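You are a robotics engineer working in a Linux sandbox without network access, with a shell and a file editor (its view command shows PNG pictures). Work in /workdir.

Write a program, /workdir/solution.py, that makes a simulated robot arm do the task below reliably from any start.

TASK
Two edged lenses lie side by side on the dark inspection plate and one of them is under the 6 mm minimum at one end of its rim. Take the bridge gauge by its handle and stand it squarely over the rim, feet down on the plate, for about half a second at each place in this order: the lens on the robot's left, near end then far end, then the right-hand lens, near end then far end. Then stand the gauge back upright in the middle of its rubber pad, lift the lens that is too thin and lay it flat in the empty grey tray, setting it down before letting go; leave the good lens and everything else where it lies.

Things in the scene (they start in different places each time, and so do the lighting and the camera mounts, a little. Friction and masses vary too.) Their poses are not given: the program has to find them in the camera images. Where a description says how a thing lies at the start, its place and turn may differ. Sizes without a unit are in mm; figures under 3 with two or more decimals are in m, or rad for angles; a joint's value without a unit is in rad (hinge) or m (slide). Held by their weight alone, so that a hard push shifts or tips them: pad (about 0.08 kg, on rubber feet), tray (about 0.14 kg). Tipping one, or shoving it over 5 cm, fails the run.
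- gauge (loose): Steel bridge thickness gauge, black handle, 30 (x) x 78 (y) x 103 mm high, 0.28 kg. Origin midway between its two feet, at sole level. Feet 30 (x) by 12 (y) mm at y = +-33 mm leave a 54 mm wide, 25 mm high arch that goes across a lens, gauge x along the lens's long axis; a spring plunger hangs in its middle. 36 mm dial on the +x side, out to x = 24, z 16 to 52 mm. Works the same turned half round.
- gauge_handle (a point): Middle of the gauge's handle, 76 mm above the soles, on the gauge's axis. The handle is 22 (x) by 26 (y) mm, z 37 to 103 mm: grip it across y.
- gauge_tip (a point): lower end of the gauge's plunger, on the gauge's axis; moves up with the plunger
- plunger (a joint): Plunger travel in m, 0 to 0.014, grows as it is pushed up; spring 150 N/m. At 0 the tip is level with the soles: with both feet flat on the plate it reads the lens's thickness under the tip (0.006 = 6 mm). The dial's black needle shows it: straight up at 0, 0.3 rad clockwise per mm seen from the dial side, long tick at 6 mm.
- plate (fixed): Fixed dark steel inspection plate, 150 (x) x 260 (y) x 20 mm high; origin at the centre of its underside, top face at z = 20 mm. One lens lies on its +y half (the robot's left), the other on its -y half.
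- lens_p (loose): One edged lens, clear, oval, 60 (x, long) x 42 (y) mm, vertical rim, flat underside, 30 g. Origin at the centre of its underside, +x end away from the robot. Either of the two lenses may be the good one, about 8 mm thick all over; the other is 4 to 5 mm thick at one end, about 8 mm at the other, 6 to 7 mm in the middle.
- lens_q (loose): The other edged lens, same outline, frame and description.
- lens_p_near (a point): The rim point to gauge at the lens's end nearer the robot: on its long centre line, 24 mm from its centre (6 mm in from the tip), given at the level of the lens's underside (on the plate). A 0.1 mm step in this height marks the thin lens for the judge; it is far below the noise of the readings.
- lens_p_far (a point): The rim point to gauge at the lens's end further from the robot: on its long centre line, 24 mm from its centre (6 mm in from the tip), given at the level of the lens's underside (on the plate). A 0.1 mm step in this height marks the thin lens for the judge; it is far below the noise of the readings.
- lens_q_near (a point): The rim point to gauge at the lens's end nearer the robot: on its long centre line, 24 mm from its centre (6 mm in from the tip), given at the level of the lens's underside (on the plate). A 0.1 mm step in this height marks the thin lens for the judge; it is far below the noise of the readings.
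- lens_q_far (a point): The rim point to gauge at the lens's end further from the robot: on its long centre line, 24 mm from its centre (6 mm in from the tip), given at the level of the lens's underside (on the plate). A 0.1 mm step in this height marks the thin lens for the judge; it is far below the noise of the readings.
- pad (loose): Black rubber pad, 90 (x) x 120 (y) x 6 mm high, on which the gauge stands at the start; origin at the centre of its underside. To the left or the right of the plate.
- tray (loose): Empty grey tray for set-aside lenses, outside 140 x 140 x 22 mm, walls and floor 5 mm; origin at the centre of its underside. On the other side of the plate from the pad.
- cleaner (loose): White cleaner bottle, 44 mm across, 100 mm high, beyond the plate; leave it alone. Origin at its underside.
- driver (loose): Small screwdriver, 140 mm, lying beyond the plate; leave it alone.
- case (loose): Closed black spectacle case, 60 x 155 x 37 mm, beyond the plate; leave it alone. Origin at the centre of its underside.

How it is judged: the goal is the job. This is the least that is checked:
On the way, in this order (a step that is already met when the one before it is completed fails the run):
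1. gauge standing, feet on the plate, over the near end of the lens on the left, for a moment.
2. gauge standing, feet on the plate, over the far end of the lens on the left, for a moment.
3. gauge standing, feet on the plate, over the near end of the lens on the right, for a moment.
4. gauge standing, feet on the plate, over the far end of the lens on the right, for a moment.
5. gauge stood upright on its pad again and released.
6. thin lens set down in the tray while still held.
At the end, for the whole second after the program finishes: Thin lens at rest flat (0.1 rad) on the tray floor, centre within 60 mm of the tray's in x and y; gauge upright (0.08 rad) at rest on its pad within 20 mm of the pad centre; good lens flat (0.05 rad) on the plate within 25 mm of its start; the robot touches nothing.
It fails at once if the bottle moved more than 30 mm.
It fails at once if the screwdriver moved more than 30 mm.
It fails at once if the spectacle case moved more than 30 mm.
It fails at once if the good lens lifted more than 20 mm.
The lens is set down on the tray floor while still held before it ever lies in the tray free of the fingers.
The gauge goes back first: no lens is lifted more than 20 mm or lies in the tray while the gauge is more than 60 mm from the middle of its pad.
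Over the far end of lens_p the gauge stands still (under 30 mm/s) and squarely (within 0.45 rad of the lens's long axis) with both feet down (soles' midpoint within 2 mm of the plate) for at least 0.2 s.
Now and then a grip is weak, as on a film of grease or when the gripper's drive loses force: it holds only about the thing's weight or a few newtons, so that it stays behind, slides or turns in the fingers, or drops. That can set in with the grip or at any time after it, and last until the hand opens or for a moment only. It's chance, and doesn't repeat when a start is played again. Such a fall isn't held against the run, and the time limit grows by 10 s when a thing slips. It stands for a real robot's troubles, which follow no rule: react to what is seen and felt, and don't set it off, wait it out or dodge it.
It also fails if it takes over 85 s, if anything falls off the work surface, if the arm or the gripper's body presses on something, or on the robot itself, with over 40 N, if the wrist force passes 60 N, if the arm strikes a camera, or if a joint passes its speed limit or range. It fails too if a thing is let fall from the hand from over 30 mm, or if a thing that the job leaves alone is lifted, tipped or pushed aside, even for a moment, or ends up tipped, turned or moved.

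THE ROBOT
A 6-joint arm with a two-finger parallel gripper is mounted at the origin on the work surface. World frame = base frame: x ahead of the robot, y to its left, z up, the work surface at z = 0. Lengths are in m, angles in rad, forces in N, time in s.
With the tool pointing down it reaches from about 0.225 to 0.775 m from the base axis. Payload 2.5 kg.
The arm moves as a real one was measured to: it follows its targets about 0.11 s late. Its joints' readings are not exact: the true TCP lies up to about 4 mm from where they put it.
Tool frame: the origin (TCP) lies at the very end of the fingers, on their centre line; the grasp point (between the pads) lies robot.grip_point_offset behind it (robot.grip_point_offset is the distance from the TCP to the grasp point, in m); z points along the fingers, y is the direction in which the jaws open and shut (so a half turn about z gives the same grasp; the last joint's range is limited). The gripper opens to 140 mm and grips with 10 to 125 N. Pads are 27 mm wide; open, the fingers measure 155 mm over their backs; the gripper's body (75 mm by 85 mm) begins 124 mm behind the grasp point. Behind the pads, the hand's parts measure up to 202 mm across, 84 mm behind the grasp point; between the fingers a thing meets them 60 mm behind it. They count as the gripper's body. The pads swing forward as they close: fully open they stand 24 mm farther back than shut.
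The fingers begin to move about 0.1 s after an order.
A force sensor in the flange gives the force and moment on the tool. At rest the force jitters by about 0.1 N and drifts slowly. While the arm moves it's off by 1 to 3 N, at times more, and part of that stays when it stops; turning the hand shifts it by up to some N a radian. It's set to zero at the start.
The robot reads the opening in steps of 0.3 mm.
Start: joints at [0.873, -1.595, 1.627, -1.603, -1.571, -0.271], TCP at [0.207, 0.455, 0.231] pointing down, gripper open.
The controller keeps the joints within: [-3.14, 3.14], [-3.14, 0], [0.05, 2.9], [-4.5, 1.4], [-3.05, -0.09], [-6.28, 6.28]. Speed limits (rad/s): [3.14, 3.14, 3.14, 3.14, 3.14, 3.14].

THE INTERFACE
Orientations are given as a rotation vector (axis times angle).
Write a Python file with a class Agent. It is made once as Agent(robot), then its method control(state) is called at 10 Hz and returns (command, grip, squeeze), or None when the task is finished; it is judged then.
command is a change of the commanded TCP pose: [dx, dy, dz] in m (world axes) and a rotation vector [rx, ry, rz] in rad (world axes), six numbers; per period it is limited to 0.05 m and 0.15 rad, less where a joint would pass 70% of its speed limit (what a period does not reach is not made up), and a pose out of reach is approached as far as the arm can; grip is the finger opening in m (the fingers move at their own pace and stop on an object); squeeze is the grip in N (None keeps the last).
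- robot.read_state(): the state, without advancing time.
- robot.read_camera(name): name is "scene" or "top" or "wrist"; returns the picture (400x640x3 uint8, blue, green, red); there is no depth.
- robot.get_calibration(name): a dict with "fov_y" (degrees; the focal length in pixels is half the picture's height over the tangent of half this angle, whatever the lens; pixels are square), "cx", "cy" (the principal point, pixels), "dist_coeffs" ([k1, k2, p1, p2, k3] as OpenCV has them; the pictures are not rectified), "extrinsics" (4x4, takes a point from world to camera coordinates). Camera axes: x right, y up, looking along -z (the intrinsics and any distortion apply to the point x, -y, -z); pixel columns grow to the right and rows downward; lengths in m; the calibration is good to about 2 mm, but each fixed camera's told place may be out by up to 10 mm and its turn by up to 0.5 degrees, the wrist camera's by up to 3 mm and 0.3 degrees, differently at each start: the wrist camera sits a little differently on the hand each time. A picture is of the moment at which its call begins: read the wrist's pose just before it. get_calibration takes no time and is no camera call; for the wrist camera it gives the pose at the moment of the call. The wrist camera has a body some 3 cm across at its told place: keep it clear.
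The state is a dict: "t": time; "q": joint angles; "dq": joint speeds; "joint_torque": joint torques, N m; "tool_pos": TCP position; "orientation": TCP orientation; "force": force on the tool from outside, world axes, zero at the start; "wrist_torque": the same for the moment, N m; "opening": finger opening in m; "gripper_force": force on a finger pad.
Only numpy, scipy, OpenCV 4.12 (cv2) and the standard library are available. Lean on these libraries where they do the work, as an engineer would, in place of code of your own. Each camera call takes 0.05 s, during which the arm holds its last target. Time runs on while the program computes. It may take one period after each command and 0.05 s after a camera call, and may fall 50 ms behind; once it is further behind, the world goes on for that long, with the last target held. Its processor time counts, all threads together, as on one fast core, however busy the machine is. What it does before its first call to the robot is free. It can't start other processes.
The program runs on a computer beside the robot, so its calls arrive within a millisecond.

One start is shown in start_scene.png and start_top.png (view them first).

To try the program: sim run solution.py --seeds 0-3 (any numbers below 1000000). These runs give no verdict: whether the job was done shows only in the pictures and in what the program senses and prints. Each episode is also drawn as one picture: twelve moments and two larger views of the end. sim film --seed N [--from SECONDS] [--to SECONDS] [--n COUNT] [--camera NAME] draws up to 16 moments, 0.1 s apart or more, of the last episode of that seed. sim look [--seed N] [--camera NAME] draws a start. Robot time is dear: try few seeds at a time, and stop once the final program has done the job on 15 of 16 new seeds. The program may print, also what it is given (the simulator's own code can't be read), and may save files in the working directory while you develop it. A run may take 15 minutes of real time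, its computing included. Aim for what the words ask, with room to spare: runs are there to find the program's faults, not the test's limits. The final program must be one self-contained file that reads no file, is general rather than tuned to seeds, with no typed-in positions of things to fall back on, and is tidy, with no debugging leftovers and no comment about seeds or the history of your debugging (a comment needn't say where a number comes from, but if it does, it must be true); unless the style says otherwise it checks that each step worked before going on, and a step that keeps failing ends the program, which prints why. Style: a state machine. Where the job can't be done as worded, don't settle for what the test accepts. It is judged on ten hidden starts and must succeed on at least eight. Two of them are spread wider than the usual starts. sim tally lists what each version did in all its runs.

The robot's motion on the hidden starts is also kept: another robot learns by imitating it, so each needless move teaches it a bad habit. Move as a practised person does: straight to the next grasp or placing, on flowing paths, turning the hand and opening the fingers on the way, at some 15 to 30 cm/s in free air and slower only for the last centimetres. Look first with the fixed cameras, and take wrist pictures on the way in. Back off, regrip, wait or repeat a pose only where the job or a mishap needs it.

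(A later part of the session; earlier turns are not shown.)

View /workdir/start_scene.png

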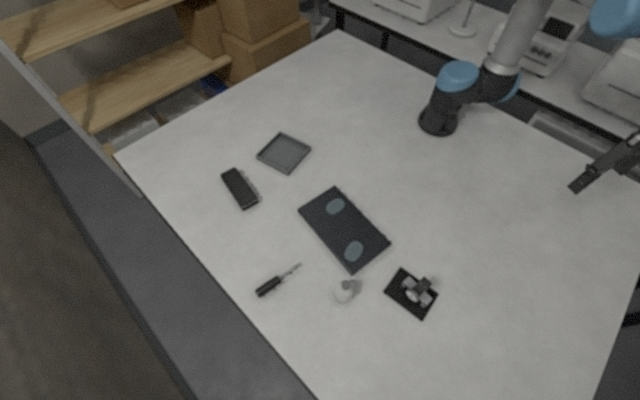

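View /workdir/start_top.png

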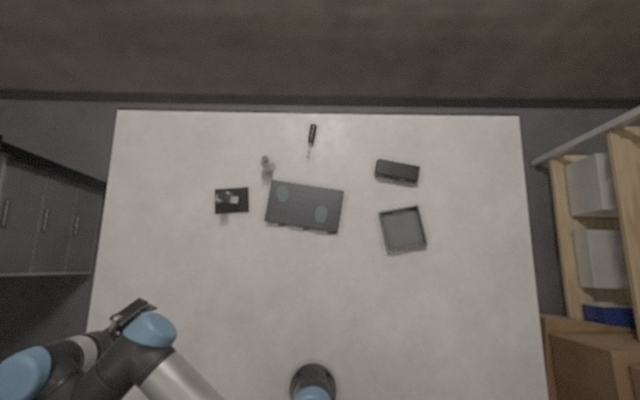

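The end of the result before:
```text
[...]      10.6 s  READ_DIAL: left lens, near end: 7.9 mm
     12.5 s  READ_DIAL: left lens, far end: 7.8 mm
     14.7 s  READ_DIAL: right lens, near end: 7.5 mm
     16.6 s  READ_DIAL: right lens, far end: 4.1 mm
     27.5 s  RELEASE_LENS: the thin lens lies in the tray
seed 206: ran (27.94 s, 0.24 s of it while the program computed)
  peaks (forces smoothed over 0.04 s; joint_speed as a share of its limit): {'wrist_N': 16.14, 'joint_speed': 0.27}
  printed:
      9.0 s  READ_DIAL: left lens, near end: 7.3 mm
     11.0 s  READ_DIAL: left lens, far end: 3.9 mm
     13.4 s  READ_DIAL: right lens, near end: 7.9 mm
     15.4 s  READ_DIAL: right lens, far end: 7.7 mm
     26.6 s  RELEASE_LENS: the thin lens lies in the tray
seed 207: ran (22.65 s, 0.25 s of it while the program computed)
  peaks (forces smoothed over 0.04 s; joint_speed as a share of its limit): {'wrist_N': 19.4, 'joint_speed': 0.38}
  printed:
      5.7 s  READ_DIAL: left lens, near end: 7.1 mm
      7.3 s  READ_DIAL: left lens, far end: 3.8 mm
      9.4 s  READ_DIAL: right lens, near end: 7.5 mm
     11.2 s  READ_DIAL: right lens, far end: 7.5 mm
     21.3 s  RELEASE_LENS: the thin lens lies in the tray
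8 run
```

```bash
cd /workdir; ls -t pics | head -20; sim tally | tail -30; cat dev/ends.py
```

```bash
cd /workdir; cat solution.py | head -560
```

```bash
cd /workdir; sed -n 561,1100p solution.py
```

```text
film_72_207.png
film_72_206.png
film_72_205.png
film_72_204.png
film_72_203.png
film_72_202.png
film_72_201.png
film_72_200.png
m.png
part_3_112.png
part_2_113.png
film_63_115.png
film_63_114.png
film_63_113.png
film_63_112.png
film_63_111.png
film_63_110.png
film_63_109.png
film_63_108.png
part_1_106.png
version 1, dev/probe0.py: 1 runs, on seeds 0; peak wrist force 0 N, highest fall 0 mm, largest shift of a thing to be left alone 0 mm
version 2, dev/probe0.py: 16 runs, on seeds 1-15,113; peak wrist force 0 N, highest fall 0 mm, largest shift of a thing to be left alone 0 mm
version 3, dev/probe1.py: 1 runs, on seeds 2; peak wrist force 2 N, highest fall 0 mm, largest shift of a thing to be left alone 0 mm
version 4, dev/log.py: 3 runs, on seeds 0-2; peak wrist force 22 N, highest fall 0 mm, largest shift of a thing to be left alone 0 mm
version 5, dev/log.py: 10 runs, on seeds 3-11; peak wrist force 30 N, highest fall 0 mm, largest shift of a thing to be left alone 0 mm
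version 6, dev/fault.py: 4 runs, on seeds 12-15; peak wrist force 74 N, highest fall 26 mm, largest shift of a thing to be left alone 0 mm
version 7, dev/fault.py: 4 runs, on seeds 16-19; peak wrist force 0 N, highest fall 0 mm, largest shift of a thing to be left alone 0 mm
version 8, dev/fault.py: 4 runs, on seeds 16-19; peak wrist force 22 N, highest fall 27 mm, largest shift of a thing to be left alone 0 mm
version 9, dev/fault.py: 5 runs, on seeds 16,20-22; peak wrist force 23 N, highest fall 29 mm, largest shift of a thing to be left alone 0 mm
version 10, solution.py: 16 runs, on seeds 100-115; peak wrist force 27 N, highest fall 0 mm, largest shift of a thing to be left alone 0 mm
version 11, solution.py as it stands: 8 runs, on seeds 200-207; peak wrist force 19 N, highest fall 0 mm, largest shift of a thing to be left alone 0 mm
import sys,glob
from common import *
ims=[]
for f in sorted(glob.glob(f'pics/film_{sys.argv[1]}_*.png')):
    im=cv2.imread(f);a=cv2.resize(im[675:,0:600],None,fx=.6,fy=.6,interpolation=cv2.INTER_AREA);b=cv2.resize(im[790:1010,690:1130],(540,270),interpolation=cv2.INTER_CUBIC)
    o=np.hstack([a,b]);cv2.putText(o,f[-7:-4],(370,20),0,.7,(0,0,255),2);ims.append(o)
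cv2.imwrite('pics/m.png',grid(ims,2))
```

```text
"""Gauge two lenses at both ends, put the gauge back and set the thin lens aside.

The fixed cameras give the rough layout. Wrist pictures taken on the way refine it by
fitting edge models of the things, and also show the dial. Every set-down ends by touch.
The job is a state machine (class Agent): a state is a generator that yields once per
control period and returns the next state.
"""
import itertools
from collections import Counter, namedtuple
from enum import Enum, auto

import cv2
import numpy as np
from scipy.spatial.transform import Rotation

cv2.setNumThreads(1)

MM = 1e-3
PERIOD = 0.1
UP = np.array([0.0, 0.0, 1.0])

# The things.
PLATE_SIZE, PLATE_TOP = (0.150, 0.260), 0.020
PAD_SIZE, PAD_TOP = (0.090, 0.120), 0.006
TRAY_SIZE, TRAY_INSIDE, TRAY_TOP, TRAY_FLOOR = (0.140, 0.140), (0.130, 0.130), 0.022, 0.005
LENS_SIZE, LENS_THICKNESS = (0.060, 0.042), 0.008
RIM_OFFSET = 0.024
MIN_THICKNESS = 0.006
HANDLE_WIDTH, HANDLE_MIDDLE, GAUGE_HEIGHT, FOOT_OFFSET = 0.026, 0.076, 0.103, 0.033
DIAL_BACK, DIAL_FACE, DIAL_HEIGHT, DIAL_RADIUS = 0.014, 0.023, 0.034, 0.0175
NEEDLE_GAIN = 0.3 / MM

# The hand and its motion.
FINGER_WIDTH, FINGER_THICKNESS = 0.027, 0.0075
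OPEN = 0.060
GAUGE_SQUEEZE, LENS_SQUEEZE = 35.0, 20.0
SPEED, GAUGE_SPEED, CREEP_SPEED = 0.28, 0.23, 0.008
TURN_SPEED, WRIST_SPEED, WRIST_RANGE = 1.35, 1.7, 5.0
ACCELERATION, BRAKING = 0.7, 0.4
TOUCH_FORCE, BUMP_FORCE = 4.5, 20.0
CLEAR_HEIGHT = PLATE_TOP + LENS_THICKNESS + 2 * MM  # what is carried stays above this
MAX_MISHAPS = 4  # in any one state

# Ways to take the lens: across its width, or across its length if something is in the way.
LensGrip = namedtuple("LensGrip", "turn width opening")
LENS_GRIPS = LensGrip(0.0, LENS_SIZE[1], OPEN), LensGrip(np.pi / 2, LENS_SIZE[0], 0.076)

# Colour mixes (blue, green, red) in which edges are looked for.
BRIGHTNESS = (0.2, 0.5, 0.3)
TINT = (1.0, 2.3, -3.0)

# What counts as seen, and as slipped.
GAUGE_MATCH, HELD_MATCH = 0.3, 0.225  # the least match of a gauge standing free, and in the hand
SLIP_SLIDE, SLIP_TURN = 6 * MM, 0.055  # a gauge that moves more in the fingers is gripped anew


# ---------------------------------------------------------------- geometry

def pose(x=0.0, y=0.0, z=0.0, yaw=0.0, pitch=0.0, roll=0.0):
    """A 4x4 transform, or a stack of them if given arrays."""
    x, y, z, yaw, pitch, roll = np.broadcast_arrays(x, y, z, yaw, pitch, roll)
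    out = np.zeros(x.shape + (4, 4))
    out[..., :3, :3] = Rotation.from_euler("ZYX", np.stack([yaw, pitch, roll], -1)).as_matrix()
    out[..., :, 3] = np.stack([x, y, z, np.ones(x.shape)], -1)
    return out


def apply(transform, points):
    return points @ transform[:3, :3].T + transform[:3, 3]


def difference(start, end):
    """The shift and the rotation vector, in world axes, that lead from start to end."""
    turn = Rotation.from_matrix(end[:3, :3] @ start[:3, :3].T).as_rotvec()
    return np.r_[end[:3, 3] - start[:3, 3], turn]


def displaced(start, change):
    out = start.copy()
    out[:3, 3] += change[:3]
    out[:3, :3] = Rotation.from_rotvec(change[3:]).as_matrix() @ start[:3, :3]
    return out


def tool_pose(state):
    return displaced(np.eye(4), np.r_[state["tool_pos"], state["orientation"]])


def heading(transform):
    """The direction in which a frame's x axis points, seen from above."""
    return np.arctan2(transform[1, 0], transform[0, 0])


def level(places):
    """Frames for places (x, y, yaw) in a level plane."""
    return pose(places[..., 0], places[..., 1], 0.0, places[..., 2])


def place_of(frame):
    return np.r_[frame[:2, 3], heading(frame)]


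def grid(*axes):
    """Every combination of the axes' values, one to a row."""
    return np.stack(np.meshgrid(*axes, indexing="ij"), -1).reshape(-1, len(axes))


def span(reach, step):
    """Evenly spaced values from -reach to reach, zero among them."""
    count = int(np.ceil(reach / step))
    return np.arange(-count, count + 1) * step


# ---------------------------------------------------------------- edge models
# An edge model has one row per sample: its place (3), the edge's direction (3) and a
# sign: 1 or -1 if the picture is known to be brighter on the right or left, else 0.

def box(x0, x1, y0, y1, z0, z1):
    """An axis-aligned box given in mm."""
    return np.array([[x0, y0, z0], [x1, y1, z1]]) * MM


def hidden(eye, points, boxes):
    """Which of the points the boxes hide from the eye."""
    ray = points - eye
    t = (np.asarray(boxes)[:, :, None, :] - eye) / np.where(np.abs(ray) < 1e-9, 1e-9, ray)
    enter, leave = t.min(1).max(2), t.max(1).min(2)
    return ((enter < np.minimum(leave, 1.0) - 0.002) & (leave > 0)).any(0)


def line_edges(a, b, step, sign=0):
    a, b = np.array(a), np.array(b)
    length = np.linalg.norm(b - a)
    count = max(2, round(length / step))
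    points = a + (b - a) * ((np.arange(count) + 0.5) / count)[:, None]
    return np.c_[points, np.tile((b - a) / length, (count, 1)), np.full(count, sign)]


def box_edges(solid, step):
    pairs = itertools.combinations(grid(*solid.T), 2)
    return np.vstack([line_edges(a, b, step) for a, b in pairs if np.sum(a != b) == 1])


def dial_edges(x, first, last, count):
    a = np.linspace(first, last, count)
    zero = np.zeros(count)
    return np.c_[zero + x, DIAL_RADIUS * np.sin(a), DIAL_HEIGHT + DIAL_RADIUS * np.cos(a),
                 zero, np.cos(a), -np.sin(a), zero]


GAUGE_PARTS = [box(-10.5, 10.5, -12.5, 12.5, 37, 102), box(-12, 12, -38.5, 38.5, 25, 37),
               box(-15, 15, 27, 39, 0, 25), box(-15, 15, -39, -27, 0, 25)]
GAUGE_SOLID = GAUGE_PARTS + [box(14.5, 22.5, -w, w, 34 - h, 34 + h)
                             for w, h in ((16, 5), (12, 12), (5, 16))]
GAUGE_EDGES = np.vstack([box_edges(part, 4 * MM) for part in GAUGE_PARTS]
                        + [dial_edges(DIAL_FACE, 1.5, 2 * np.pi - 1.5, 32),
                           dial_edges(DIAL_BACK, -1.4, 1.4, 16)])
GAUGE_SOLES = grid([-15, 0, 15], [-39, -27, 27, 39], [0]) * MM


def gauge_model(eye):
    return GAUGE_EDGES[~hidden(eye, GAUGE_EDGES[:, :3], GAUGE_SOLID)]


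def outline_model(edges, bottom, top):
    """The silhouette of a slab whose anticlockwise outline is given at z = 0."""
    def model(eye):
        outward = np.cross(edges[:, 3:6], UP)
        faces_eye = np.sum((eye - edges[:, :3]) * outward, 1) > 0
        out = edges.copy()
        out[:, 2] = np.where(faces_eye, bottom, top)
        return out
    return model


def rectangle_edges(size, z, sign):
    corners = np.array([[1, 1, 0], [-1, 1, 0], [-1, -1, 0], [1, -1, 0]]) * [*size, 0] / 2 + z * UP
    sides = zip(corners, np.roll(corners, -1, 0))
    return np.vstack([line_edges(a, b, sum(size) / 40, sign) for a, b in sides])


def tray_model(eye):
    """Both edges of the tray's rim."""
    return np.vstack([rectangle_edges(size, TRAY_TOP - TRAY_FLOOR, 0) for size in (TRAY_SIZE, TRAY_INSIDE)])


def lens_model():
    """A superellipse, more tinted than what it lies on."""
    a = np.linspace(0, 2 * np.pi, 96, endpoint=False)
    way = np.c_[np.cos(a), np.sin(a), 0 * a]
    radius = np.sum(np.abs(2 * way[:, :2] / LENS_SIZE) ** 2.5, 1) ** (-1 / 2.5)
    points = way * radius[:, None]
    along = np.roll(points, -1, 0) - np.roll(points, 1, 0)
    along /= np.linalg.norm(along, axis=1, keepdims=True)
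    return outline_model(np.c_[points, along, -np.ones(len(a))], 0.0, 7 * MM)


PLATE_MODEL = outline_model(rectangle_edges(PLATE_SIZE, 0.0, 1), -PLATE_TOP, 0.0)
PAD_MODEL = outline_model(rectangle_edges(PAD_SIZE, 0.0, 1), -PAD_TOP, 0.0)
LENS_MODEL = lens_model()


def fingertip_edges(opening):
    """The outline of both wide-open pads as the wrist camera sees it, in the tool frame."""
    corners = np.array([[13.2, 6.2, -54], [13.2, 6.2, -24], [13.2, 0.6, -24],
                        [-13.2, 0.6, -24], [-13.2, 0.6, -54]]) * MM + [0, opening / 2, 0]
    return np.vstack([line_edges(a * [1, side, 1], b * [1, side, 1], 1.5 * MM)
                      for side in (1, -1) for a, b in zip(corners, corners[1:])])


def finger_boxes(opening):
    """Generous boxes round the pads and their links, in the tool frame."""
    gap = opening / MM / 2
    one = [box(-15, 15, gap - 0.5, gap + 9, -70, 1), box(-21, 21, gap - 1, gap + 26, -110, -44),
           box(-21, 21, 0, gap + 60, -170, -78)]
    return one + [part * [1, -1, 1] for part in one]


# ---------------------------------------------------------------- pictures

class View:
    """One picture with its camera model; `correction` moves world points before projection."""

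    def __init__(self, image, calibration, correction=np.eye(4)):
        self.image = image
        self.to_camera = np.asarray(calibration["extrinsics"]) @ correction
        self.eye = np.linalg.inv(self.to_camera)[:3, 3]
        self.focal = float(image.shape[0] / 2 / np.tan(np.radians(calibration["fov_y"]) / 2))
        self.centre = float(calibration["cx"]), float(calibration["cy"])
        self.distortion = [float(k) for k in calibration["dist_coeffs"]]
        self.tool = None  # the hand's pose, for a wrist picture
        self.blockers = []  # (frame, boxes) of what stands in the way
        self.gradients = {}
        self.weight = np.ones(image.shape[:2], np.float32)

    def project(self, points, frames=np.eye(4)):
        """Pixel columns and rows of points given in one frame, or in each of a stack."""
        matrices = (self.to_camera @ frames).astype(np.float32)
        columns = np.vstack([points.T, np.ones(len(points))]).astype(np.float32)
        right, up, back = (matrices[..., row, :] @ columns for row in range(3))
        scale = 1 / np.minimum(back, -1e-3)
        x, y = -right * scale, up * scale
        k1, k2, _, _, k3 = self.distortion  # the cameras' distortion is radial only
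        r2 = np.minimum(x * x + y * y, 3.0)
        gain = self.focal * (1 + r2 * (k1 + r2 * (k2 + r2 * k3)))
        return self.centre[0] + gain * x, self.centre[1] + gain * y

    def sample(self, points, frame=np.eye(4)):
        """Brightness at a 2-D array of points."""
        u, v = (c.reshape(points.shape[:2]) for c in self.project(points.reshape(-1, 3), frame))
        grey = cv2.cvtColor(self.image, cv2.COLOR_BGR2GRAY).astype(np.float32)
        return cv2.remap(grey, u, v, cv2.INTER_LINEAR, borderMode=cv2.BORDER_REPLICATE)

    def visible(self, model, frame):
        """The model's edges that can be seen when it is at `frame`, and their share."""
        edges = model(apply(np.linalg.inv(frame), self.eye))
        u, v = self.project(edges[:, :3], frame)
        height, width = self.image.shape[:2]
        seen = (u > 4) & (u < width - 5) & (v > 4) & (v < height - 5)
        for where, boxes in self.blockers:
            into = np.linalg.inv(where)
            seen &= ~hidden(apply(into, self.eye), apply(into @ frame, edges[:, :3]), boxes)
        return edges[seen], seen.mean()

    def ignore(self, model, frame, width):
        """Leave the outline of a thing already found out of later fits."""
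        edges = model(apply(np.linalg.inv(frame), self.eye))
        outline = np.stack(self.project(edges[:, :3], frame), 1).round().astype(np.int32)
        cv2.polylines(self.weight, [outline], True, 0.0, width)
        self.gradients.clear()

    def gradient(self, blur, mix):
        if (blur, mix) not in self.gradients:
            weights = np.array([mix]) * 12 * blur / self.image[::8, ::8].mean()
            plane = cv2.transform(self.image.astype(np.float32), weights)
            plane = cv2.GaussianBlur(plane, (0, 0), blur)
            self.gradients[blur, mix] = [cv2.Sobel(plane, -1, *d) * self.weight for d in ((1, 0), (0, 1))]
        return self.gradients[blur, mix]

    def match(self, edges, frames, blur, mix=BRIGHTNESS):
        """For each frame, how well the picture's edges agree with the model's (at most 1)."""
        u, v = self.project(edges[:, :3], frames)
        ahead_u, ahead_v = self.project(edges[:, :3] + MM * edges[:, 3:6], frames)
        du, dv = ahead_u - u, ahead_v - v
        length = np.sqrt(du * du + dv * dv) + 1e-6
        gu, gv = (cv2.remap(g, u, v, cv2.INTER_LINEAR) for g in self.gradient(blur, mix))
        across = (gv * du - gu * dv) / length
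        along = np.abs(gu * du + gv * dv) / length
        sign = edges[:, 6].astype(np.float32)
        across = np.where(sign == 0, np.abs(across), across * sign)
        agreement = (across - 0.5 * along) / (np.abs(across) + along + 4.0)
        return np.sum(agreement * length, 1) / np.sum(length, 1)

    def fit(self, model, place, candidates, steps, mix=BRIGHTNESS, blur=1.0):
        """Fit a model whose frame is place(parameters): rank the candidate parameters on a
        blurred picture and climb from the best. Returns parameters, match, visible share."""
        middle = candidates[len(candidates) // 2]
        edges, share = self.visible(model, place(middle))
        if len(edges) < 16:
            return middle, 0.0, share
        sparse = edges[::max(1, len(edges) // 48)]
        rough = np.concatenate([self.match(sparse, place(part), 2 * blur, mix)
                                for part in np.array_split(candidates, len(candidates) // 500 + 1)])
        results = [(middle, 0.0, share)]
        for _ in range(3):
            start = candidates[rough.argmax()]
            rough[np.all(np.abs(candidates - start) < 7 * np.array(steps), 1)] -= 1
            edges, share = self.visible(model, place(start))
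            if len(edges) >= 16:
                best = climb(lambda p: self.match(edges, place(p), blur, mix), start, steps)
                results.append((*best, share))
        return max(results, key=lambda result: result[1])


def climb(merit, start, steps):
    """Pattern search for a maximum; `merit` rates a whole batch of parameters at once."""
    moves = grid(*[(0, -1, 1)] * len(start))
    best, scale = start, 1.0
    for _ in range(20):
        trials = best + moves * scale * steps
        merits = merit(trials)
        best = trials[merits.argmax()]
        if merits.argmax() == 0:
            scale /= 2
            if scale < 0.1:
                break
    return best, float(merits.max())


class Thing:
    """Something that rests at height z. Its place (x, y, yaw) is known to within the distance
    `reach` and the angle `turn`; it counts as seen when its model matches by `least`."""

    def __init__(self, model, place, z, reach, turn, mix=BRIGHTNESS, least=0.3):
        self.model, self.mix, self.least = model, mix, least
        self.place, self.z, self.roll = np.array(place, float), z, 0.0
        self.reach, self.turn = reach, turn
        self.seen = False

    def frame(self, place=None):
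        x, y, yaw = (self.place if place is None else place).T
        return pose(x, y, self.z, yaw, roll=self.roll)

    def covers(self, points, size):
        local = (points[..., :2] - self.place[:2]) @ self.frame()[:2, :2]
        return np.all(np.abs(local) < np.divide(size, 2), -1)

    def refine(self, view):
        """Look for the thing near where it is believed to be; True if it was found."""
        need = 0.5 if self.seen else 0.65
        if view.visible(self.model, self.frame())[1] < need:
            return False
        shifts = span(self.reach, 3 * MM)
        candidates = self.place + grid(shifts, shifts, span(self.turn, 0.12))
        place, match, share = view.fit(self.model, self.frame, candidates, [MM, MM, 0.02], self.mix)
        if match < self.least or share < need:
            return False
        unmoved = self.seen and np.linalg.norm((place - self.place)[:2]) < 3 * MM
        self.place += (place - self.place) * (0.7 * share if unmoved else 1.0)
        self.reach, self.turn, self.seen = 6 * MM, 0.12, True
        return True


def rectangle_peaks(view, sizes):
    """For each size, rows (match, x, y, yaw) of where a dark rectangle may lie on the table."""
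    cell = 3 * MM
    xs, ys = np.arange(0.90, 0.15, -cell), np.arange(0.69, -0.69, -cell)
    table = view.sample(grid(xs, ys, [0.014]).reshape(len(xs), len(ys), 3))
    table = cv2.GaussianBlur(np.log(table + 8), (0, 0), 1.0)
    peaks = [[] for _ in sizes]
    for degrees in np.arange(-45.0, 45.0, 5.0):
        turn = cv2.getRotationMatrix2D((len(ys) / 2, len(xs) / 2), -degrees, 1)
        turn[1, 2] += 80
        turned = cv2.warpAffine(table, turn, (len(ys), len(xs) + 160), borderMode=cv2.BORDER_REPLICATE)
        down, right = (np.tanh(2.5 * cv2.Sobel(turned, -1, *d)) for d in ((0, 1), (1, 0)))
        for size, found in zip(sizes, peaks):
            rows, columns = (round(s / cell / 2) for s in size)
            ends, flanks = cv2.blur(down, (2 * columns - 1, 1)), cv2.blur(right, (1, 2 * rows - 1))
            sides = np.stack([-np.roll(ends, rows, 0), np.roll(ends, -rows, 0),
                              -np.roll(flanks, columns, 1), np.roll(flanks, -columns, 1)])
            match = (sides.mean(0) + sides.min(0)) / 2
            v, u = np.nonzero(match > 0.3)
            column, row = cv2.invertAffineTransform(turn) @ [u, v, np.ones(len(u))]
            found.append(np.c_[match[v, u], xs[0] - row * cell, ys[0] - column * cell,
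                               np.full(len(u), np.radians(degrees))])
    return [np.vstack(found) for found in peaks]


def find_layout(view):
    """Rough places (x, y, yaw) of the plate, pad, tray, left lens and right lens in a fixed
    camera's view, and how sure the least certain one is (about 1 when all are plain)."""
    plates, pads, trays = rectangle_peaks(view, [PLATE_SIZE, PAD_SIZE, TRAY_SIZE])
    if not len(plates):
        return 0.0, None
    plate = plates[plates[:, 0].argmax()]
    top = pose(*plate[1:3], PLATE_TOP, plate[3])

    def leftward(rows):
        return (rows[..., 1:3] - plate[1:3]) @ top[:2, 1]

    def on_plate(places):
        return top @ level(places)

    pads = pads[np.abs(leftward(pads)) > PLATE_SIZE[1] / 2]
    if not len(pads):
        return 0.0, None
    pad = pads[pads[:, 0].argmax()]
    trays = trays[-np.sign(leftward(pad)) * leftward(trays) > PLATE_SIZE[1] / 2]
    if not len(trays):
        return 0.0, None
    tray = trays[trays[:, 0].argmax()]
    places, certainty = [plate[1:], pad[1:], tray[1:]], [plate[0] / 0.8, pad[0] / 0.8, tray[0] / 0.55]
    for side in (1, -1):
        candidates = grid(span(0.052, 4 * MM), side * 0.068 + span(0.044, 4 * MM), span(0.9, 0.3))
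        found, match, _ = view.fit(LENS_MODEL, on_plate, candidates, [2 * MM, 2 * MM, 0.1], TINT)
        places.append(place_of(on_plate(found)))
        certainty.append(match / 0.4)
    return min(certainty), places


def find_gauge_on_pad(views, pad):
    """The gauge's place (x, y, yaw) in the pad's frame, from the fixed cameras together."""
    sights = []
    for view in views:
        own_pad = Thing(PAD_MODEL, pad, PAD_TOP, 0.036, 0.12)
        if own_pad.refine(view):
            view.ignore(PAD_MODEL, own_pad.frame(), 3)
            sights.append((view, own_pad.frame()))
    if not sights:
        return np.zeros(3)

    def merit(places, near, stride):
        return sum(view.match(view.visible(gauge_model, frame @ level(near))[0][::stride],
                              frame @ level(places), 0.8) for view, frame in sights)

    candidates = grid(span(0.027, 3 * MM), span(0.027, 3 * MM), span(0.9, 0.15))
    start = candidates[merit(candidates, np.zeros(3), 3).argmax()]
    place, _ = climb(lambda places: merit(places, start, 1), start, [MM, MM, 0.04])

    # The outline is nearly the same turned half round, but from above the dial's rim is
    # brighter than the pad on the other side.
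    view, frame = max(sights, key=lambda sight: sight[0].eye[2])
    rim = grid(0.018 + span(2 * MM, 2 * MM), span(9 * MM, 3 * MM), [0.048])
    ahead, behind = np.median(view.sample(np.stack([rim, rim * [-1, 1, 1]]), frame @ level(place)), 1)
    return place + [0, 0, np.pi * (behind > ahead)]


def follow_gauge(view, believed):
    """Where the gauge hangs in the fingers (None if it is not seen), and if it has slipped."""
    def place(slips):
        pivot = believed @ pose(z=HANDLE_MIDDLE, pitch=slips[..., 1])
        return pivot @ pose(z=slips[..., 0] - HANDLE_MIDDLE)

    candidates = grid(np.arange(-25, 4) * 2 * MM, span(0.48, 0.06))
    slip, match, _ = view.fit(gauge_model, place, candidates, [0.7 * MM, 0.015])
    if match < HELD_MATCH:
        return None, True
    unmoved = view.match(view.visible(gauge_model, believed)[0], believed[None], 1.0)[0]
    moved = abs(slip[0]) > SLIP_SLIDE or abs(slip[1]) > SLIP_TURN
    if moved and match < unmoved + 0.04:
        return believed, False
    return place(slip), moved


def read_needle(view, gauge):
    """The plunger's travel as the dial shows it; None unless a dark needle is seen on a
    bright, even face."""
    angles = np.arange(-0.6, 4.3, 0.02)
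    radii = np.linspace(0, 11 * MM, 20)
    hubs = grid(span(MM, 0.5 * MM), DIAL_HEIGHT + span(2 * MM, 0.5 * MM))
    y = hubs[:, 0, None, None] + np.sin(angles)[:, None] * radii
    z = hubs[:, 1, None, None] + np.cos(angles)[:, None] * radii
    points = np.stack([np.full_like(y, DIAL_FACE + 0.5 * MM), y, z], -1)
    shade = view.sample(points.reshape(len(hubs), -1, 3), gauge).reshape(y.shape)
    dim, face, bright = np.percentile(shade[len(hubs) // 2, :, 6:], [25, 50, 75])
    darkness = 1 - shade / face
    needle, hub = darkness[..., 4:].mean(2), darkness[..., 0]
    best = np.unravel_index(np.argmax(needle + hub), needle.shape)
    if face < 0.45 * view.image.mean() or bright - dim > 0.25 * face or needle[best] < 0.15:
        return None
    return angles[best[1]] / NEEDLE_GAIN


# ---------------------------------------------------------------- motion

def towards(point, other, distance):
    return point + (other - point) * min(1.0, distance / (np.linalg.norm(other - point) + 1e-9))


class Path:
    """A timed path through corners (point, rounding before it, rounding after it).

    The hand's turn is spread over the part between the upright first and last stretches."""

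    def __init__(self, start, corners, end, turn, top_speed, end_speed):
        knots = [start] + [corner[0] for corner in corners] + [end]
        pieces = [start]
        u = np.linspace(0, 1, 24)[:, None]
        for (point, before, after), last, following in zip(corners, knots, knots[2:]):
            a, b = towards(point, last, before), towards(point, following, after)
            pieces.append((1 - u) ** 2 * a + 2 * u * (1 - u) * point + u ** 2 * b)
        rough = np.vstack(pieces + [end])
        along = np.r_[0, np.cumsum(np.linalg.norm(np.diff(rough, axis=0), axis=1) + 1e-6)]
        s = np.linspace(0, along[-1], max(20, int(along[-1] / (2 * MM))))
        self.points = np.stack([np.interp(s, along, column) for column in rough.T], 1)

        def upright(a, b):
            return np.linalg.norm((a - b)[:2]) < 1e-6

        first = along[1] if corners and upright(start, knots[1]) else 0.0
        last = along[-2] if corners and upright(end, knots[-2]) else s[-1]
        share = (s - first) / (last - first + 1e-9)
        turning = np.clip(np.minimum(share, 1 - share) / 0.2, 1e-9, 1)
        self.progress = np.cumsum(turning) / np.sum(turning)
        self.progress[s >= last] = 1.0

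        bend = np.linalg.norm(np.gradient(np.gradient(self.points, s, axis=0), s, axis=0), axis=1)
        limit = np.minimum(np.sqrt(1.5 * ACCELERATION / (bend + 1e-6)), top_speed)
        turn_rate = np.gradient(self.progress, s)
        base_rate = np.gradient(np.arctan2(self.points[:, 1], self.points[:, 0]), s)
        slowness = max(np.linalg.norm(turn) * turn_rate.max() / TURN_SPEED,
                       np.abs(turn[2] * turn_rate - base_rate).max() / WRIST_SPEED, 1e-6)
        limit = np.where((s > first) & (s < last), np.minimum(limit, 1 / slowness), limit)
        limit[0], limit[-1] = 0.0, end_speed
        rate = np.where(s < s[-1], ACCELERATION, BRAKING)
        speed = np.sqrt(np.min(limit ** 2 + 2 * rate * np.abs(s[:, None] - s), 1))
        self.times = np.r_[0, np.cumsum(2 * np.diff(s) / (speed[1:] + speed[:-1]))]

    def at(self, time):
        """The point reached at this time and the share of the turn done by then."""
        point = np.array([np.interp(time, self.times, column) for column in self.points.T])
        return point, np.interp(time, self.times, self.progress)


def arch(start, end, clear, headroom):
    """Corners for a move that goes sideways only above the height `clear`."""
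    rounding = min(0.07, np.linalg.norm(end[:2] - start[:2]) / 2)
    corners = []
    if start[2] < clear:
        corners.append((np.r_[start[:2], clear + headroom], headroom, rounding))
    if end[2] < clear:
        corners.append((np.r_[end[:2], clear + headroom], rounding, headroom))
    return corners


# ---------------------------------------------------------------- the job

class State(Enum):
    SURVEY = auto()
    REACH_GAUGE = auto()
    GRIP_GAUGE = auto()
    STAND_GAUGE = auto()
    READ_DIAL = auto()
    PARK_GAUGE = auto()
    RELEASE_GAUGE = auto()
    REACH_LENS = auto()
    GRIP_LENS = auto()
    LAY_LENS = auto()
    RELEASE_LENS = auto()
    # Only after a mishap:
```

```text
    REVIEW_LENS = auto()
    SET_DOWN_GAUGE = auto()
    FIND_GAUGE = auto()
    FIND_LENS = auto()
    # The ends:
    DONE = auto()
    FAILED = auto()


class Mishap(Exception):
    """A step did not work; `then` is the state that deals with it."""

    def __init__(self, reason, then):
        super().__init__(reason)
        self.then = then


class Agent:
    def __init__(self, robot):
        self.robot = robot
        self.now = robot.read_state()
        self.sent = self.target = tool_pose(self.now)  # the last and the next commanded pose
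        self.grip, self.squeeze = self.now["opening"], GAUGE_SQUEEZE
        self.mount_error = np.eye(4)
        self.plate = self.pad = self.tray = self.gauge = self.thin = None
        self.lenses = []  # left, right
        self.grasp = None  # the intended pose of the hand on the gauge
        self.held = None  # the pose of the gauge or the lens in the hand
        self.facing = None  # a half turn if the dial faces the robot
        self.route = None  # where the gauge's last carry began and was to end
        self.sag = 0.0  # how far the gauge has crept down in the fingers
        self.readings = []
        self.lens_grip, self.missed_grips = LENS_GRIPS[0], Counter()
        self.state = State.SURVEY
        self.machine = self.run()

    def control(self, state):
        self.now = state
        try:
            next(self.machine)
        except StopIteration:
            return None
        command, self.sent = difference(self.sent, self.target), self.target
        return command, self.grip, self.squeeze

    def run(self):
        mishaps = Counter()
        while self.state not in (State.DONE, State.FAILED):
            try:
                self.state = yield from getattr(self, self.state.name.lower())()
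            except Mishap as mishap:
                self.report(mishap)
                mishaps[self.state] += 1
                self.state = mishap.then if mishaps[self.state] <= MAX_MISHAPS else State.FAILED
                if self.state is State.FAILED:
                    self.report(f"giving up, because {mishap}")
                yield from self.halt()

    def report(self, message):
        print(f"{self.now['t']:5.1f} s  {self.state.name}: {message}")

    # ------------------------------------------------------------ sensing

    def look(self):
        """A wrist picture that knows where the fingers are."""
        state = self.robot.read_state()
        tool = tool_pose(state)
        calibration = self.robot.get_calibration("wrist")
        correction = tool @ self.mount_error @ np.linalg.inv(tool)
        view = View(self.robot.read_camera("wrist"), calibration, correction)
        view.tool = tool
        view.blockers.append((tool, finger_boxes(state["opening"])))
        return view

    def calibrate_mount(self):
        """Find how the wrist camera sits on the hand from where it sees the open fingertips."""
        view = self.look()
        view.blockers.clear()
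        edges = fingertip_edges(self.now["opening"])
        candidates = grid(span(5 * MM, MM), span(5 * MM, MM), span(4 * MM, 2 * MM), [0.0])
        error, match, _ = view.fit(lambda eye: edges, lambda p: view.tool @ pose(*p.T), candidates,
                                   [0.5 * MM, 0.5 * MM, MM, 0.002])
        if match > 0.4:
            self.mount_error = pose(*error)

    def look_past_gauge(self, things):
        """Check that the gauge still sits in the hand, and refine the things seen beside it."""
        view = self.look()
        gauge, slipped = follow_gauge(view, view.tool @ self.held)
        if slipped:
            raise Mishap("the gauge has slipped in the fingers", State.SET_DOWN_GAUGE)
        self.sag = max(0.0, (view.tool @ self.held - gauge)[2, 3])
        view.blockers.append((gauge, GAUGE_SOLID))
        for thing in things:
            thing.refine(view)
        return view, gauge

    def ground(self, points, lenses=()):
        """The height of what lies under the points."""
        height = np.zeros(points.shape[:-1])
        height[self.plate.covers(points, PLATE_SIZE)] = PLATE_TOP
        height[self.pad.covers(points, PAD_SIZE)] = PAD_TOP
        height[self.tray.covers(points, TRAY_SIZE)] = TRAY_TOP
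        height[self.tray.covers(points, TRAY_INSIDE)] = TRAY_FLOOR
        for lens in lenses:
            height[lens.covers(points, LENS_SIZE)] = lens.z + LENS_THICKNESS
        return height

    def distance_to(self, thing):
        return np.linalg.norm(self.now["tool_pos"][:2] - thing.place[:2])

    def aligned(self, frame):
        """The frame, or the same turned half round, whichever points more like the hand."""
        return frame if frame[:2, 0] @ self.target[:2, 0] > 0 else frame @ pose(yaw=np.pi)

    def under_fingers(self, grip):
        """How far the ground rises above the thin lens's own, where the pads come down and close."""
        margin = 6 * MM
        across = np.arange(grip.width / 2, grip.opening / 2 + FINGER_THICKNESS + margin, 2 * MM)
        points = grid(span(FINGER_WIDTH / 2 + margin, 2 * MM), np.r_[across, -across], [0.0])
        others = [lens for lens in self.lenses if lens is not self.thin]
        heights = self.ground(apply(self.thin.frame() @ pose(yaw=grip.turn), points), others)
        return np.maximum(heights - self.thin.z, 0.0)

    def weak_grip(self):
        return self.now["gripper_force"] < 0.5 * self.squeeze

    def gauging_spot(self):
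        """Where the gauge is to stand next: left lens, then right; near end, then far."""
        lens, far = divmod(len(self.readings), 2)
        return self.lenses[lens].frame() @ pose(x=RIM_OFFSET if far else -RIM_OFFSET) @ self.facing

    def gauge_job(self):
        return State.STAND_GAUGE if len(self.readings) < 4 else State.PARK_GAUGE

    # ------------------------------------------------------------ moving

    def wait(self, seconds):
        for _ in range(round(seconds / PERIOD)):
            yield

    def halt(self):
        """Stop short, and ease off if the hand is pressing on something."""
        pressing = np.linalg.norm(self.now["force"]) > BUMP_FORCE / 2
        back = difference(self.target, tool_pose(self.now))
        self.target = displaced(self.target, back * (1.0 if pressing else 0.35))
        yield from self.wait(0.3)

    def set_height(self, z):
        self.target = pose(z=z - self.target[2, 3]) @ self.target

    def travel(self, goal, corners, trouble, watch=None, speed=SPEED, landing=False, alert=False):
        """Move to goal(), which may shift as `watch` refines the scene on the way.

        `watch` is called every period and told if a picture is due: every third period and,
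        if `alert`, on any jolt. A bump leads to the state `trouble`. A landing ends at creeping
        speed, or early on a touch. Returns the upward force that was usual on the way."""
        start, planned = self.target, goal()
        a, b, turn = start[:3, 3], planned[:3, 3], difference(start, planned)[3:]
        if abs(self.now["q"][5] - turn[2]) > WRIST_RANGE and abs(turn[2]) > 1:
            turn *= 1 - 2 * np.pi / np.linalg.norm(turn)
        path = Path(a, corners(a, b), b, turn, speed, CREEP_SPEED if landing else 0.0)
        count = int(np.ceil(path.times[-1] / PERIOD))
        update, share = np.zeros(6), 0.0
        forces, usual = [], self.now["force"]
        for tick in range(count):
            force = self.now["force"]
            if tick > 1:
                forces.append(force)
                usual = np.median(forces[-12:], 0)
                if landing and share == 1 and force[2] - usual[2] > TOUCH_FORCE:
                    break
                if np.linalg.norm(force) > BUMP_FORCE:
                    raise Mishap("the hand met an obstacle", trouble)
            if watch:
                jolt = abs(force[2] - usual[2]) > 2.2 or np.linalg.norm(force - usual) > 4
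                watch(1 < tick < count - 2 and (tick % 3 == 0 or alert and jolt))
            update += (difference(planned, goal()) - update) * max(0.4, 1 / (count - tick))
            point, share = path.at(path.times[-1] * (tick + 1) / count)
            self.target = displaced(displaced(start, np.r_[point - a, share * turn]), share * update)
            yield
        return usual[2]

    def touch_down(self, usual, depth, hold, trouble):
        """Creep down, by `depth` at most, until the upward force rises above `usual`, and
        rest there for `hold` seconds."""
        lowest = self.target[2, 3] - depth
        while True:
            while self.now["force"][2] - usual < TOUCH_FORCE:
                if self.target[2, 3] < lowest:
                    raise Mishap("nothing was touched on the way down", trouble)
                self.set_height(self.target[2, 3] - CREEP_SPEED * PERIOD)
                yield
            self.set_height(self.now["tool_pos"][2] - 0.2 * MM)
            yield from self.wait(hold)
            if self.now["force"][2] - usual > 2.0:
                return

    def lower_gauge(self, usual, depth, speed):
        """Go down until the gauge's weight is off the hand: a weak grip builds up no more."""
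        for _ in range(round(depth / speed / PERIOD)):
            if self.now["force"][2] - usual > 2.5:
                break
            self.set_height(self.target[2, 3] - speed * PERIOD)
            yield
        self.set_height(self.now["tool_pos"][2])

    def close_on(self, width, squeeze):
        """Close the fingers; True if they stop on something of this width."""
        self.grip, self.squeeze = 0.0, squeeze
        for tick in range(15):
            last = self.now["opening"]
            yield
            if tick > 1 and abs(self.now["opening"] - last) < 0.5 * MM:
                break
        lost = difference(self.target, tool_pose(self.now))
        if np.linalg.norm(lost[:3]) > MM or np.linalg.norm(lost[3:]) > 0.01:
            self.sent = self.target = tool_pose(self.now)  # the arm did not follow all commands
        return abs(self.now["opening"] - width) < 4 * MM

    def open_to(self, opening):
        self.grip = opening
        for _ in range(10):
            yield
            if self.now["opening"] > opening - 0.014:
                return
        raise Mishap("the fingers do not open", State.FAILED)

    def carry_gauge(self, spot, things, headroom):
        """Carry the gauge to spot() and stand it there, refining the things on the way."""
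        def goal():
            return pose(z=self.sag + 1.5 * MM) @ spot() @ np.linalg.inv(self.held)

        def watch(picture_due):
            if self.now["opening"] < HANDLE_WIDTH - 5 * MM:
                raise Mishap("the gauge has left the fingers", State.FIND_GAUGE)
            if self.weak_grip():
                raise Mishap("the grip on the gauge has gone weak", State.SET_DOWN_GAUGE)
            if picture_due:
                self.look_past_gauge(things)

        self.route = (self.target @ self.held)[:3, 3], spot()[:3, 3]
        clear = CLEAR_HEIGHT + self.sag + self.target[2, 3] - self.route[0][2]
        usual = yield from self.travel(goal, lambda a, b: arch(a, b, clear, headroom),
                                       State.SET_DOWN_GAUGE, watch, GAUGE_SPEED, landing=True, alert=True)
        yield from self.touch_down(usual, 0.010, 0.3, State.SET_DOWN_GAUGE)

    def search(self, find, places, clear):
        """Call find(view, place) from over each of the places in turn, until it succeeds."""
        yaw = heading(self.target)
        for place in places:
            lookout = pose(*place, clear + 0.02, yaw) @ pose(x=-0.03, pitch=0.2, roll=np.pi)
            yield from self.travel(lambda: lookout, lambda a, b: arch(a, b, clear, 0.02), State.FAILED)
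            yield from self.wait(0.2)
            if find(self.look(), place):
                return True
        return False

    # ------------------------------------------------------------ states

    def survey(self):
        self.calibrate_mount()
        views = [View(self.robot.read_camera(name), self.robot.get_calibration(name))
                 for name in ("top", "scene")]
        certainty, places = find_layout(views[0])
        if certainty < 1:
            certainty, places = max((certainty, places), find_layout(views[1]), key=lambda found: found[0])
        if certainty < 0.6:
            raise Mishap("the plate, lenses, pad and tray were not all found", State.SURVEY)
        plate, pad, tray, *lenses = places
        gauge = level(pad) @ level(find_gauge_on_pad(views, pad))
        self.plate = Thing(PLATE_MODEL, plate, PLATE_TOP, 0.021, 0.0)
        self.pad = Thing(PAD_MODEL, pad, PAD_TOP, 0.030, 0.12)
        self.tray = Thing(tray_model, tray, TRAY_FLOOR, 0.024, 0.12, least=0.25)
        self.gauge = Thing(gauge_model, place_of(gauge), PAD_TOP, 0.030, 0.6, least=GAUGE_MATCH)
        self.lenses = [Thing(LENS_MODEL, lens, PLATE_TOP, 0.021, 0.24, TINT) for lens in lenses]

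        # The hand leans to the dial's side, as far as its reach allows, for its camera to read it.
        farthest = max(np.hypot(*pad[:2]), *(np.hypot(*lens[:2]) + RIM_OFFSET for lens in lenses))
        lean = np.clip((0.82 - farthest) / 0.34, 0.12, 0.3)
        self.grasp = (pose(z=HANDLE_MIDDLE - 3 * MM, pitch=lean, roll=np.pi)
                      @ pose(z=self.robot.grip_point_offset))
        yield from ()  # a generator like every state, though nothing moves
        return State.REACH_GAUGE

    def reach_gauge(self):
        clear = self.gauge.z + GAUGE_HEIGHT + 8 * MM

        def watch(picture_due):
            if not self.gauge.seen and self.target[2, 3] < clear + 0.01:
                raise Mishap("the gauge was not seen on the way in", State.FIND_GAUGE)
            if picture_due and self.distance_to(self.gauge) < 0.2 and self.now["tool_pos"][2] > clear - 0.02:
                self.sight_pad_and_gauge(self.look())

        def corners(a, b):
            turn = difference(self.target, self.gauge.frame() @ self.grasp)[3:]
            astride = self.distance_to(self.gauge) < 0.016 and np.linalg.norm(turn) < 0.5 and a[2] < clear
            return [] if astride else arch(a, b, clear, 0.04)

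        self.grip = OPEN
        yield from self.travel(lambda: self.gauge.frame() @ self.grasp, corners, State.FIND_GAUGE, watch)
        return State.GRIP_GAUGE

    def sight_pad_and_gauge(self, view):
        """The first sight of the pad shows the fixed camera's error, which all things share."""
        rough, first = self.pad.place[:2].copy(), not self.pad.seen
        if self.pad.refine(view) and first:
            for thing in (self.gauge, self.plate, self.tray, *self.lenses):
                if not thing.seen:
                    thing.place[:2] += self.pad.place[:2] - rough
        if self.pad.seen:
            view.ignore(PAD_MODEL, self.pad.frame(), 9)
            self.gauge.refine(view)

    def grip_gauge(self):
        if not (yield from self.close_on(HANDLE_WIDTH, GAUGE_SQUEEZE)):
            raise Mishap("the fingers did not close on the handle", State.FIND_GAUGE)
        view = self.look()
        expected = view.tool @ np.linalg.inv(self.grasp)
        expected[2, 3] = self.gauge.z
        shift, match, _ = view.fit(gauge_model, lambda p: expected @ pose(*p.T),
                                   grid(span(6 * MM, MM), span(3 * MM, MM)), [0.5 * MM, 0.5 * MM])
        gauge = expected @ pose(*shift)
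        if match < HELD_MATCH or read_needle(view, gauge) is None:
            raise Mishap("the gauge and its dial are not seen between the fingers", State.FIND_GAUGE)
        self.held = np.linalg.inv(view.tool) @ gauge
        self.facing = pose(yaw=np.pi * (gauge[0, 0] < 0))
        self.sag = MM
        return self.gauge_job()

    def stand_gauge(self):
        index, far = divmod(len(self.readings), 2)
        things = self.lenses[index:] + ([] if self.plate.seen else [self.plate])
        yield from self.carry_gauge(self.gauging_spot, things, 0.007 if far else 0.012)
        return State.READ_DIAL

    def read_dial(self):
        index, far = divmod(len(self.readings), 2)
        view, gauge = self.look_past_gauge(self.lenses[index:])
        thickness = read_needle(view, gauge)
        miss = difference(view.tool @ self.held, self.gauging_spot())
        if not self.lenses[index].seen or np.hypot(*miss[:2]) > 3 * MM or abs(miss[5]) > 0.2:
            raise Mishap("the gauge does not stand squarely over the rim", State.REVIEW_LENS)
        if thickness is None or not 2.5 * MM < thickness < 10 * MM:
            raise Mishap("the dial shows no lens under the plunger", State.REVIEW_LENS)
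        self.report(f"{('left', 'right')[index]} lens, {('near', 'far')[far]} end: {thickness / MM:.1f} mm")
        self.readings.append(thickness)
        yield from self.wait(0.1)
        if len(self.readings) == 4:
            too_thin = np.reshape(self.readings, (2, 2)).min(1) < MIN_THICKNESS
            if too_thin.sum() != 1:
                self.readings.clear()
                raise Mishap("the readings do not single out one thin lens", State.STAND_GAUGE)
            self.thin = self.lenses[too_thin.argmax()]
        return self.gauge_job()

    def park_gauge(self):
        yield from self.carry_gauge(lambda: self.pad.frame() @ self.facing, [self.pad], 0.012)
        return State.RELEASE_GAUGE

    def release_gauge(self):
        yield from self.open_to(OPEN)
        self.gauge.place = place_of(self.pad.frame() @ self.facing)
        self.gauge.z, self.gauge.roll = PAD_TOP, 0.0
        self.gauge.reach, self.gauge.turn = 9 * MM, 0.12
        if not self.gauge.refine(self.look()):
            raise Mishap("the gauge is not standing in the middle of its pad", State.FIND_GAUGE)
        return State.REACH_LENS

    def reach_lens(self):
        frame = self.thin.frame()
        turn = np.linalg.inv(frame) @ self.aligned(frame @ pose(yaw=self.lens_grip.turn))
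        hazard = self.under_fingers(self.lens_grip).max()

        def goal():
            # Part open, the fingertips stand some 6 mm behind the TCP: this leaves 3 mm to creep.
            return self.thin.frame() @ turn @ pose(z=hazard - 3 * MM, roll=np.pi)

        def corners(a, b):
            if self.distance_to(self.gauge) > 0.02:
                return arch(a, b, CLEAR_HEIGHT + 5 * MM, max(0.02, a[2] - CLEAR_HEIGHT - 0.02))
            # Up off the gauge's handle, and level until both fingers are past it.
            over = np.r_[a[:2], PAD_TOP + GAUGE_HEIGHT + 0.020]
            past = towards(over, np.r_[b[:2], over[2]], 0.075)
            return [(over, 0.015, 0.035), (past, 0.04, 0.04), (np.r_[b[:2], b[2] + 0.04], 0.04, 0.025)]

        def watch(picture_due):
            if picture_due and self.distance_to(self.thin) < 0.12:
                self.thin.refine(self.look())

        self.grip, self.thin.reach = self.lens_grip.opening, 0.015
        usual = yield from self.travel(goal, corners, State.FIND_LENS, watch, landing=True)
        yield from self.touch_down(usual, hazard + 0.016, 0.0, State.FIND_LENS)
        return State.GRIP_LENS

    def grip_lens(self):
        # The pads swing forward as they close: rise enough for them to end just off the surface.
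        self.set_height(self.target[2, 3] + 0.075 * self.lens_grip.width)
        if not (yield from self.close_on(self.lens_grip.width, LENS_SQUEEZE)):
            self.missed_grips[self.lens_grip] += 1
            raise Mishap("the fingers did not close on the lens", State.FIND_LENS)
        self.held = np.linalg.inv(self.target) @ self.thin.frame()
        return State.LAY_LENS

    def lay_lens(self):
        above, yaw = self.target[2, 3] - (self.target @ self.held)[2, 3], heading(self.target)

        def goal():
            return pose(*self.tray.place[:2], TRAY_FLOOR + above + 2 * MM, yaw, roll=np.pi)

        def watch(picture_due):
            if self.now["opening"] < self.lens_grip.width - 6 * MM:
                raise Mishap("the lens has left the fingers", State.FIND_LENS)
            if picture_due and 0.02 < self.distance_to(self.tray) < 0.15:
                self.tray.refine(self.look())

        usual = yield from self.travel(goal, lambda a, b: arch(a, b, CLEAR_HEIGHT + above, 0.016),
                                       State.LAY_LENS, watch, landing=True)
        yield from self.touch_down(usual, 0.030, 0.3, State.LAY_LENS)
        watch(False)
        return State.RELEASE_LENS

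    def release_lens(self):
        yield from self.open_to(self.lens_grip.opening)
        lens = Thing(LENS_MODEL, place_of(self.target @ self.held), TRAY_FLOOR, 0.024, 0.48, TINT)
        away = pose(z=0.06) @ self.target
        yield from self.travel(lambda: away, lambda a, b: [], State.FAILED)
        if not lens.refine(self.look()):
            raise Mishap("the lens is not seen in the tray", State.FIND_LENS)
        self.report("the thin lens lies in the tray")
        return State.DONE

    # ------------------------------------------------------------ states that mend

    def review_lens(self):
        """Draw the gauge back from the lens to see all of it afresh."""
        lens = self.lenses[len(self.readings) // 2]
        back = lens.frame() @ self.facing @ pose(x=-0.05, z=0.02) @ np.linalg.inv(self.held)
        yield from self.travel(lambda: back, lambda a, b: arch(a, b, b[2] - 8 * MM, 8 * MM),
                               State.SET_DOWN_GAUGE)
        yield from self.wait(0.2)
        lens.seen, lens.reach, lens.turn = False, 0.03, 0.6
        self.look_past_gauge([lens])
        if not lens.seen:
            raise Mishap("the lens is not seen", State.REVIEW_LENS)
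        return State.STAND_GAUGE

    def set_down_gauge(self):
        """Stand the slipping gauge on the nearest level place, so that it can be gripped anew."""
        view = self.look()
        gauge, slipped = follow_gauge(view, view.tool @ self.held)
        if gauge is None:
            if self.now["opening"] > HANDLE_WIDTH / 2:
                height = (view.tool @ self.held)[2, 3]
                yield from self.lower_gauge(self.now["force"][2], height, 2 * CREEP_SPEED)
            return State.FIND_GAUGE
        soles = apply(gauge, GAUGE_SOLES)
        if np.min(soles[:, 2] - self.ground(soles, self.lenses)) < 3 * MM:
            return State.FIND_GAUGE
        if not slipped and not self.weak_grip():
            return self.gauge_job()

        def cost(site):
            under_feet = self.ground(apply(site, GAUGE_SOLES * [1.3, 1.05, 1]), self.lenses)
            on_lens = any(lens.covers(site[:3, 3], LENS_SIZE) for lens in self.lenses)
            return np.linalg.norm(site[:2, 3] - gauge[:2, 3]) + 0.03 * on_lens + (np.ptp(under_feet) > 0)

        sites = [pose(*point[:2], 0.0, heading(gauge)) for point in np.linspace(*self.route, 80)]
        site = min(sites, key=cost)
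        site[2, 3] = self.ground(apply(site, GAUGE_SOLES), self.lenses).max()
        landing = pose(z=3 * MM) @ site @ np.linalg.inv(gauge) @ view.tool
        usual = yield from self.travel(
            lambda: landing, lambda a, b: [(np.r_[b[:2], max(a[2], b[2])], 0.01, 0.005)],
            State.FIND_GAUGE, speed=0.15, landing=True)
        yield from self.lower_gauge(usual, 0.010, CREEP_SPEED)
        return State.FIND_GAUGE

    def find_gauge(self):
        """Let go, and look for the gauge standing wherever it came down."""
        here, yaw = self.target[:2, 3], heading(self.target)

        def resting(places):
            x, y, turn = places.T
            across = FOOT_OFFSET * np.stack([-np.sin(turn), np.cos(turn)], -1)
            left, right = (self.ground(places[..., :2] + side * across, self.lenses) for side in (1, -1))
            return pose(x, y, (left + right) / 2, turn, roll=np.arcsin((left - right) / (2 * FOOT_OFFSET)))

        def find(view, centre):
            def fit(candidates):
                place, match, share = view.fit(gauge_model, resting, candidates, [MM, MM, 0.03])
                return place, match * (share > 0.5)

            xs, ys = centre[:, None] + span(0.075, 3 * MM)
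            fits = [fit(grid(xs, ys, [yaw + turn])) for turn in span(0.75, 0.25)]
            place, match = max(fits, key=lambda found: found[1])
            if read_needle(view, resting(place)) is None:  # the dial may be on the other side
                turned = fit(place + grid(span(3 * MM, 3 * MM), span(3 * MM, 3 * MM), [np.pi]))
                if turned[1] > match + 0.04:
                    place, match = turned
            if match < GAUGE_MATCH:
                return False
            frame = resting(place)
            self.gauge.place, self.gauge.z, self.gauge.roll = place, frame[2, 3], np.arcsin(frame[2, 1])
            self.gauge.reach, self.gauge.turn, self.gauge.seen = 6 * MM, 0.12, True
            return True

        for thing in (self.pad, *self.lenses):  # the gauge may have pushed them
            thing.reach, thing.turn = max(thing.reach, 0.021), 0.36
        yield from self.open_to(OPEN + 0.02)
        yield from self.wait(0.2)
        if not find(self.look(), here):
            places = [here, towards(here, self.gauge.place[:2], 0.08)]
            if not (yield from self.search(find, places, PLATE_TOP + GAUGE_HEIGHT + 0.01)):
                raise Mishap("the gauge is not standing anywhere near", State.FAILED)
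        return State.REACH_GAUGE

    def find_lens(self):
        """Look for the thin lens, going back along the way it was carried."""
        here, origin = self.target[:2, 3], self.thin.place[:2].copy()
        good = next(lens for lens in self.lenses if lens is not self.thin)

        def lying(places):
            return pose(z=self.ground(places)) @ level(places)

        def find(view, centre):
            for thing in (self.plate, self.tray):
                thing.refine(view)
            xs, ys = centre[:, None] + span(0.10, 3 * MM)
            candidates = grid(xs, ys, span(1.5, 0.3))
            candidates = candidates[np.linalg.norm(candidates[:, :2] - good.place[:2], axis=1) > 0.025]
            fingers, view.blockers = view.blockers, []
            place, _, _ = view.fit(LENS_MODEL, lying, candidates, [MM, MM, 0.04], TINT)
            view.blockers = fingers
            self.thin.place, self.thin.z = place, lying(place)[2, 3]
            self.thin.reach, self.thin.turn, self.thin.seen = 3 * MM, 0.12, False
            return self.thin.refine(view)

        def crowding(grip):
            return self.missed_grips[grip], np.mean(self.under_fingers(grip) > 0)
```

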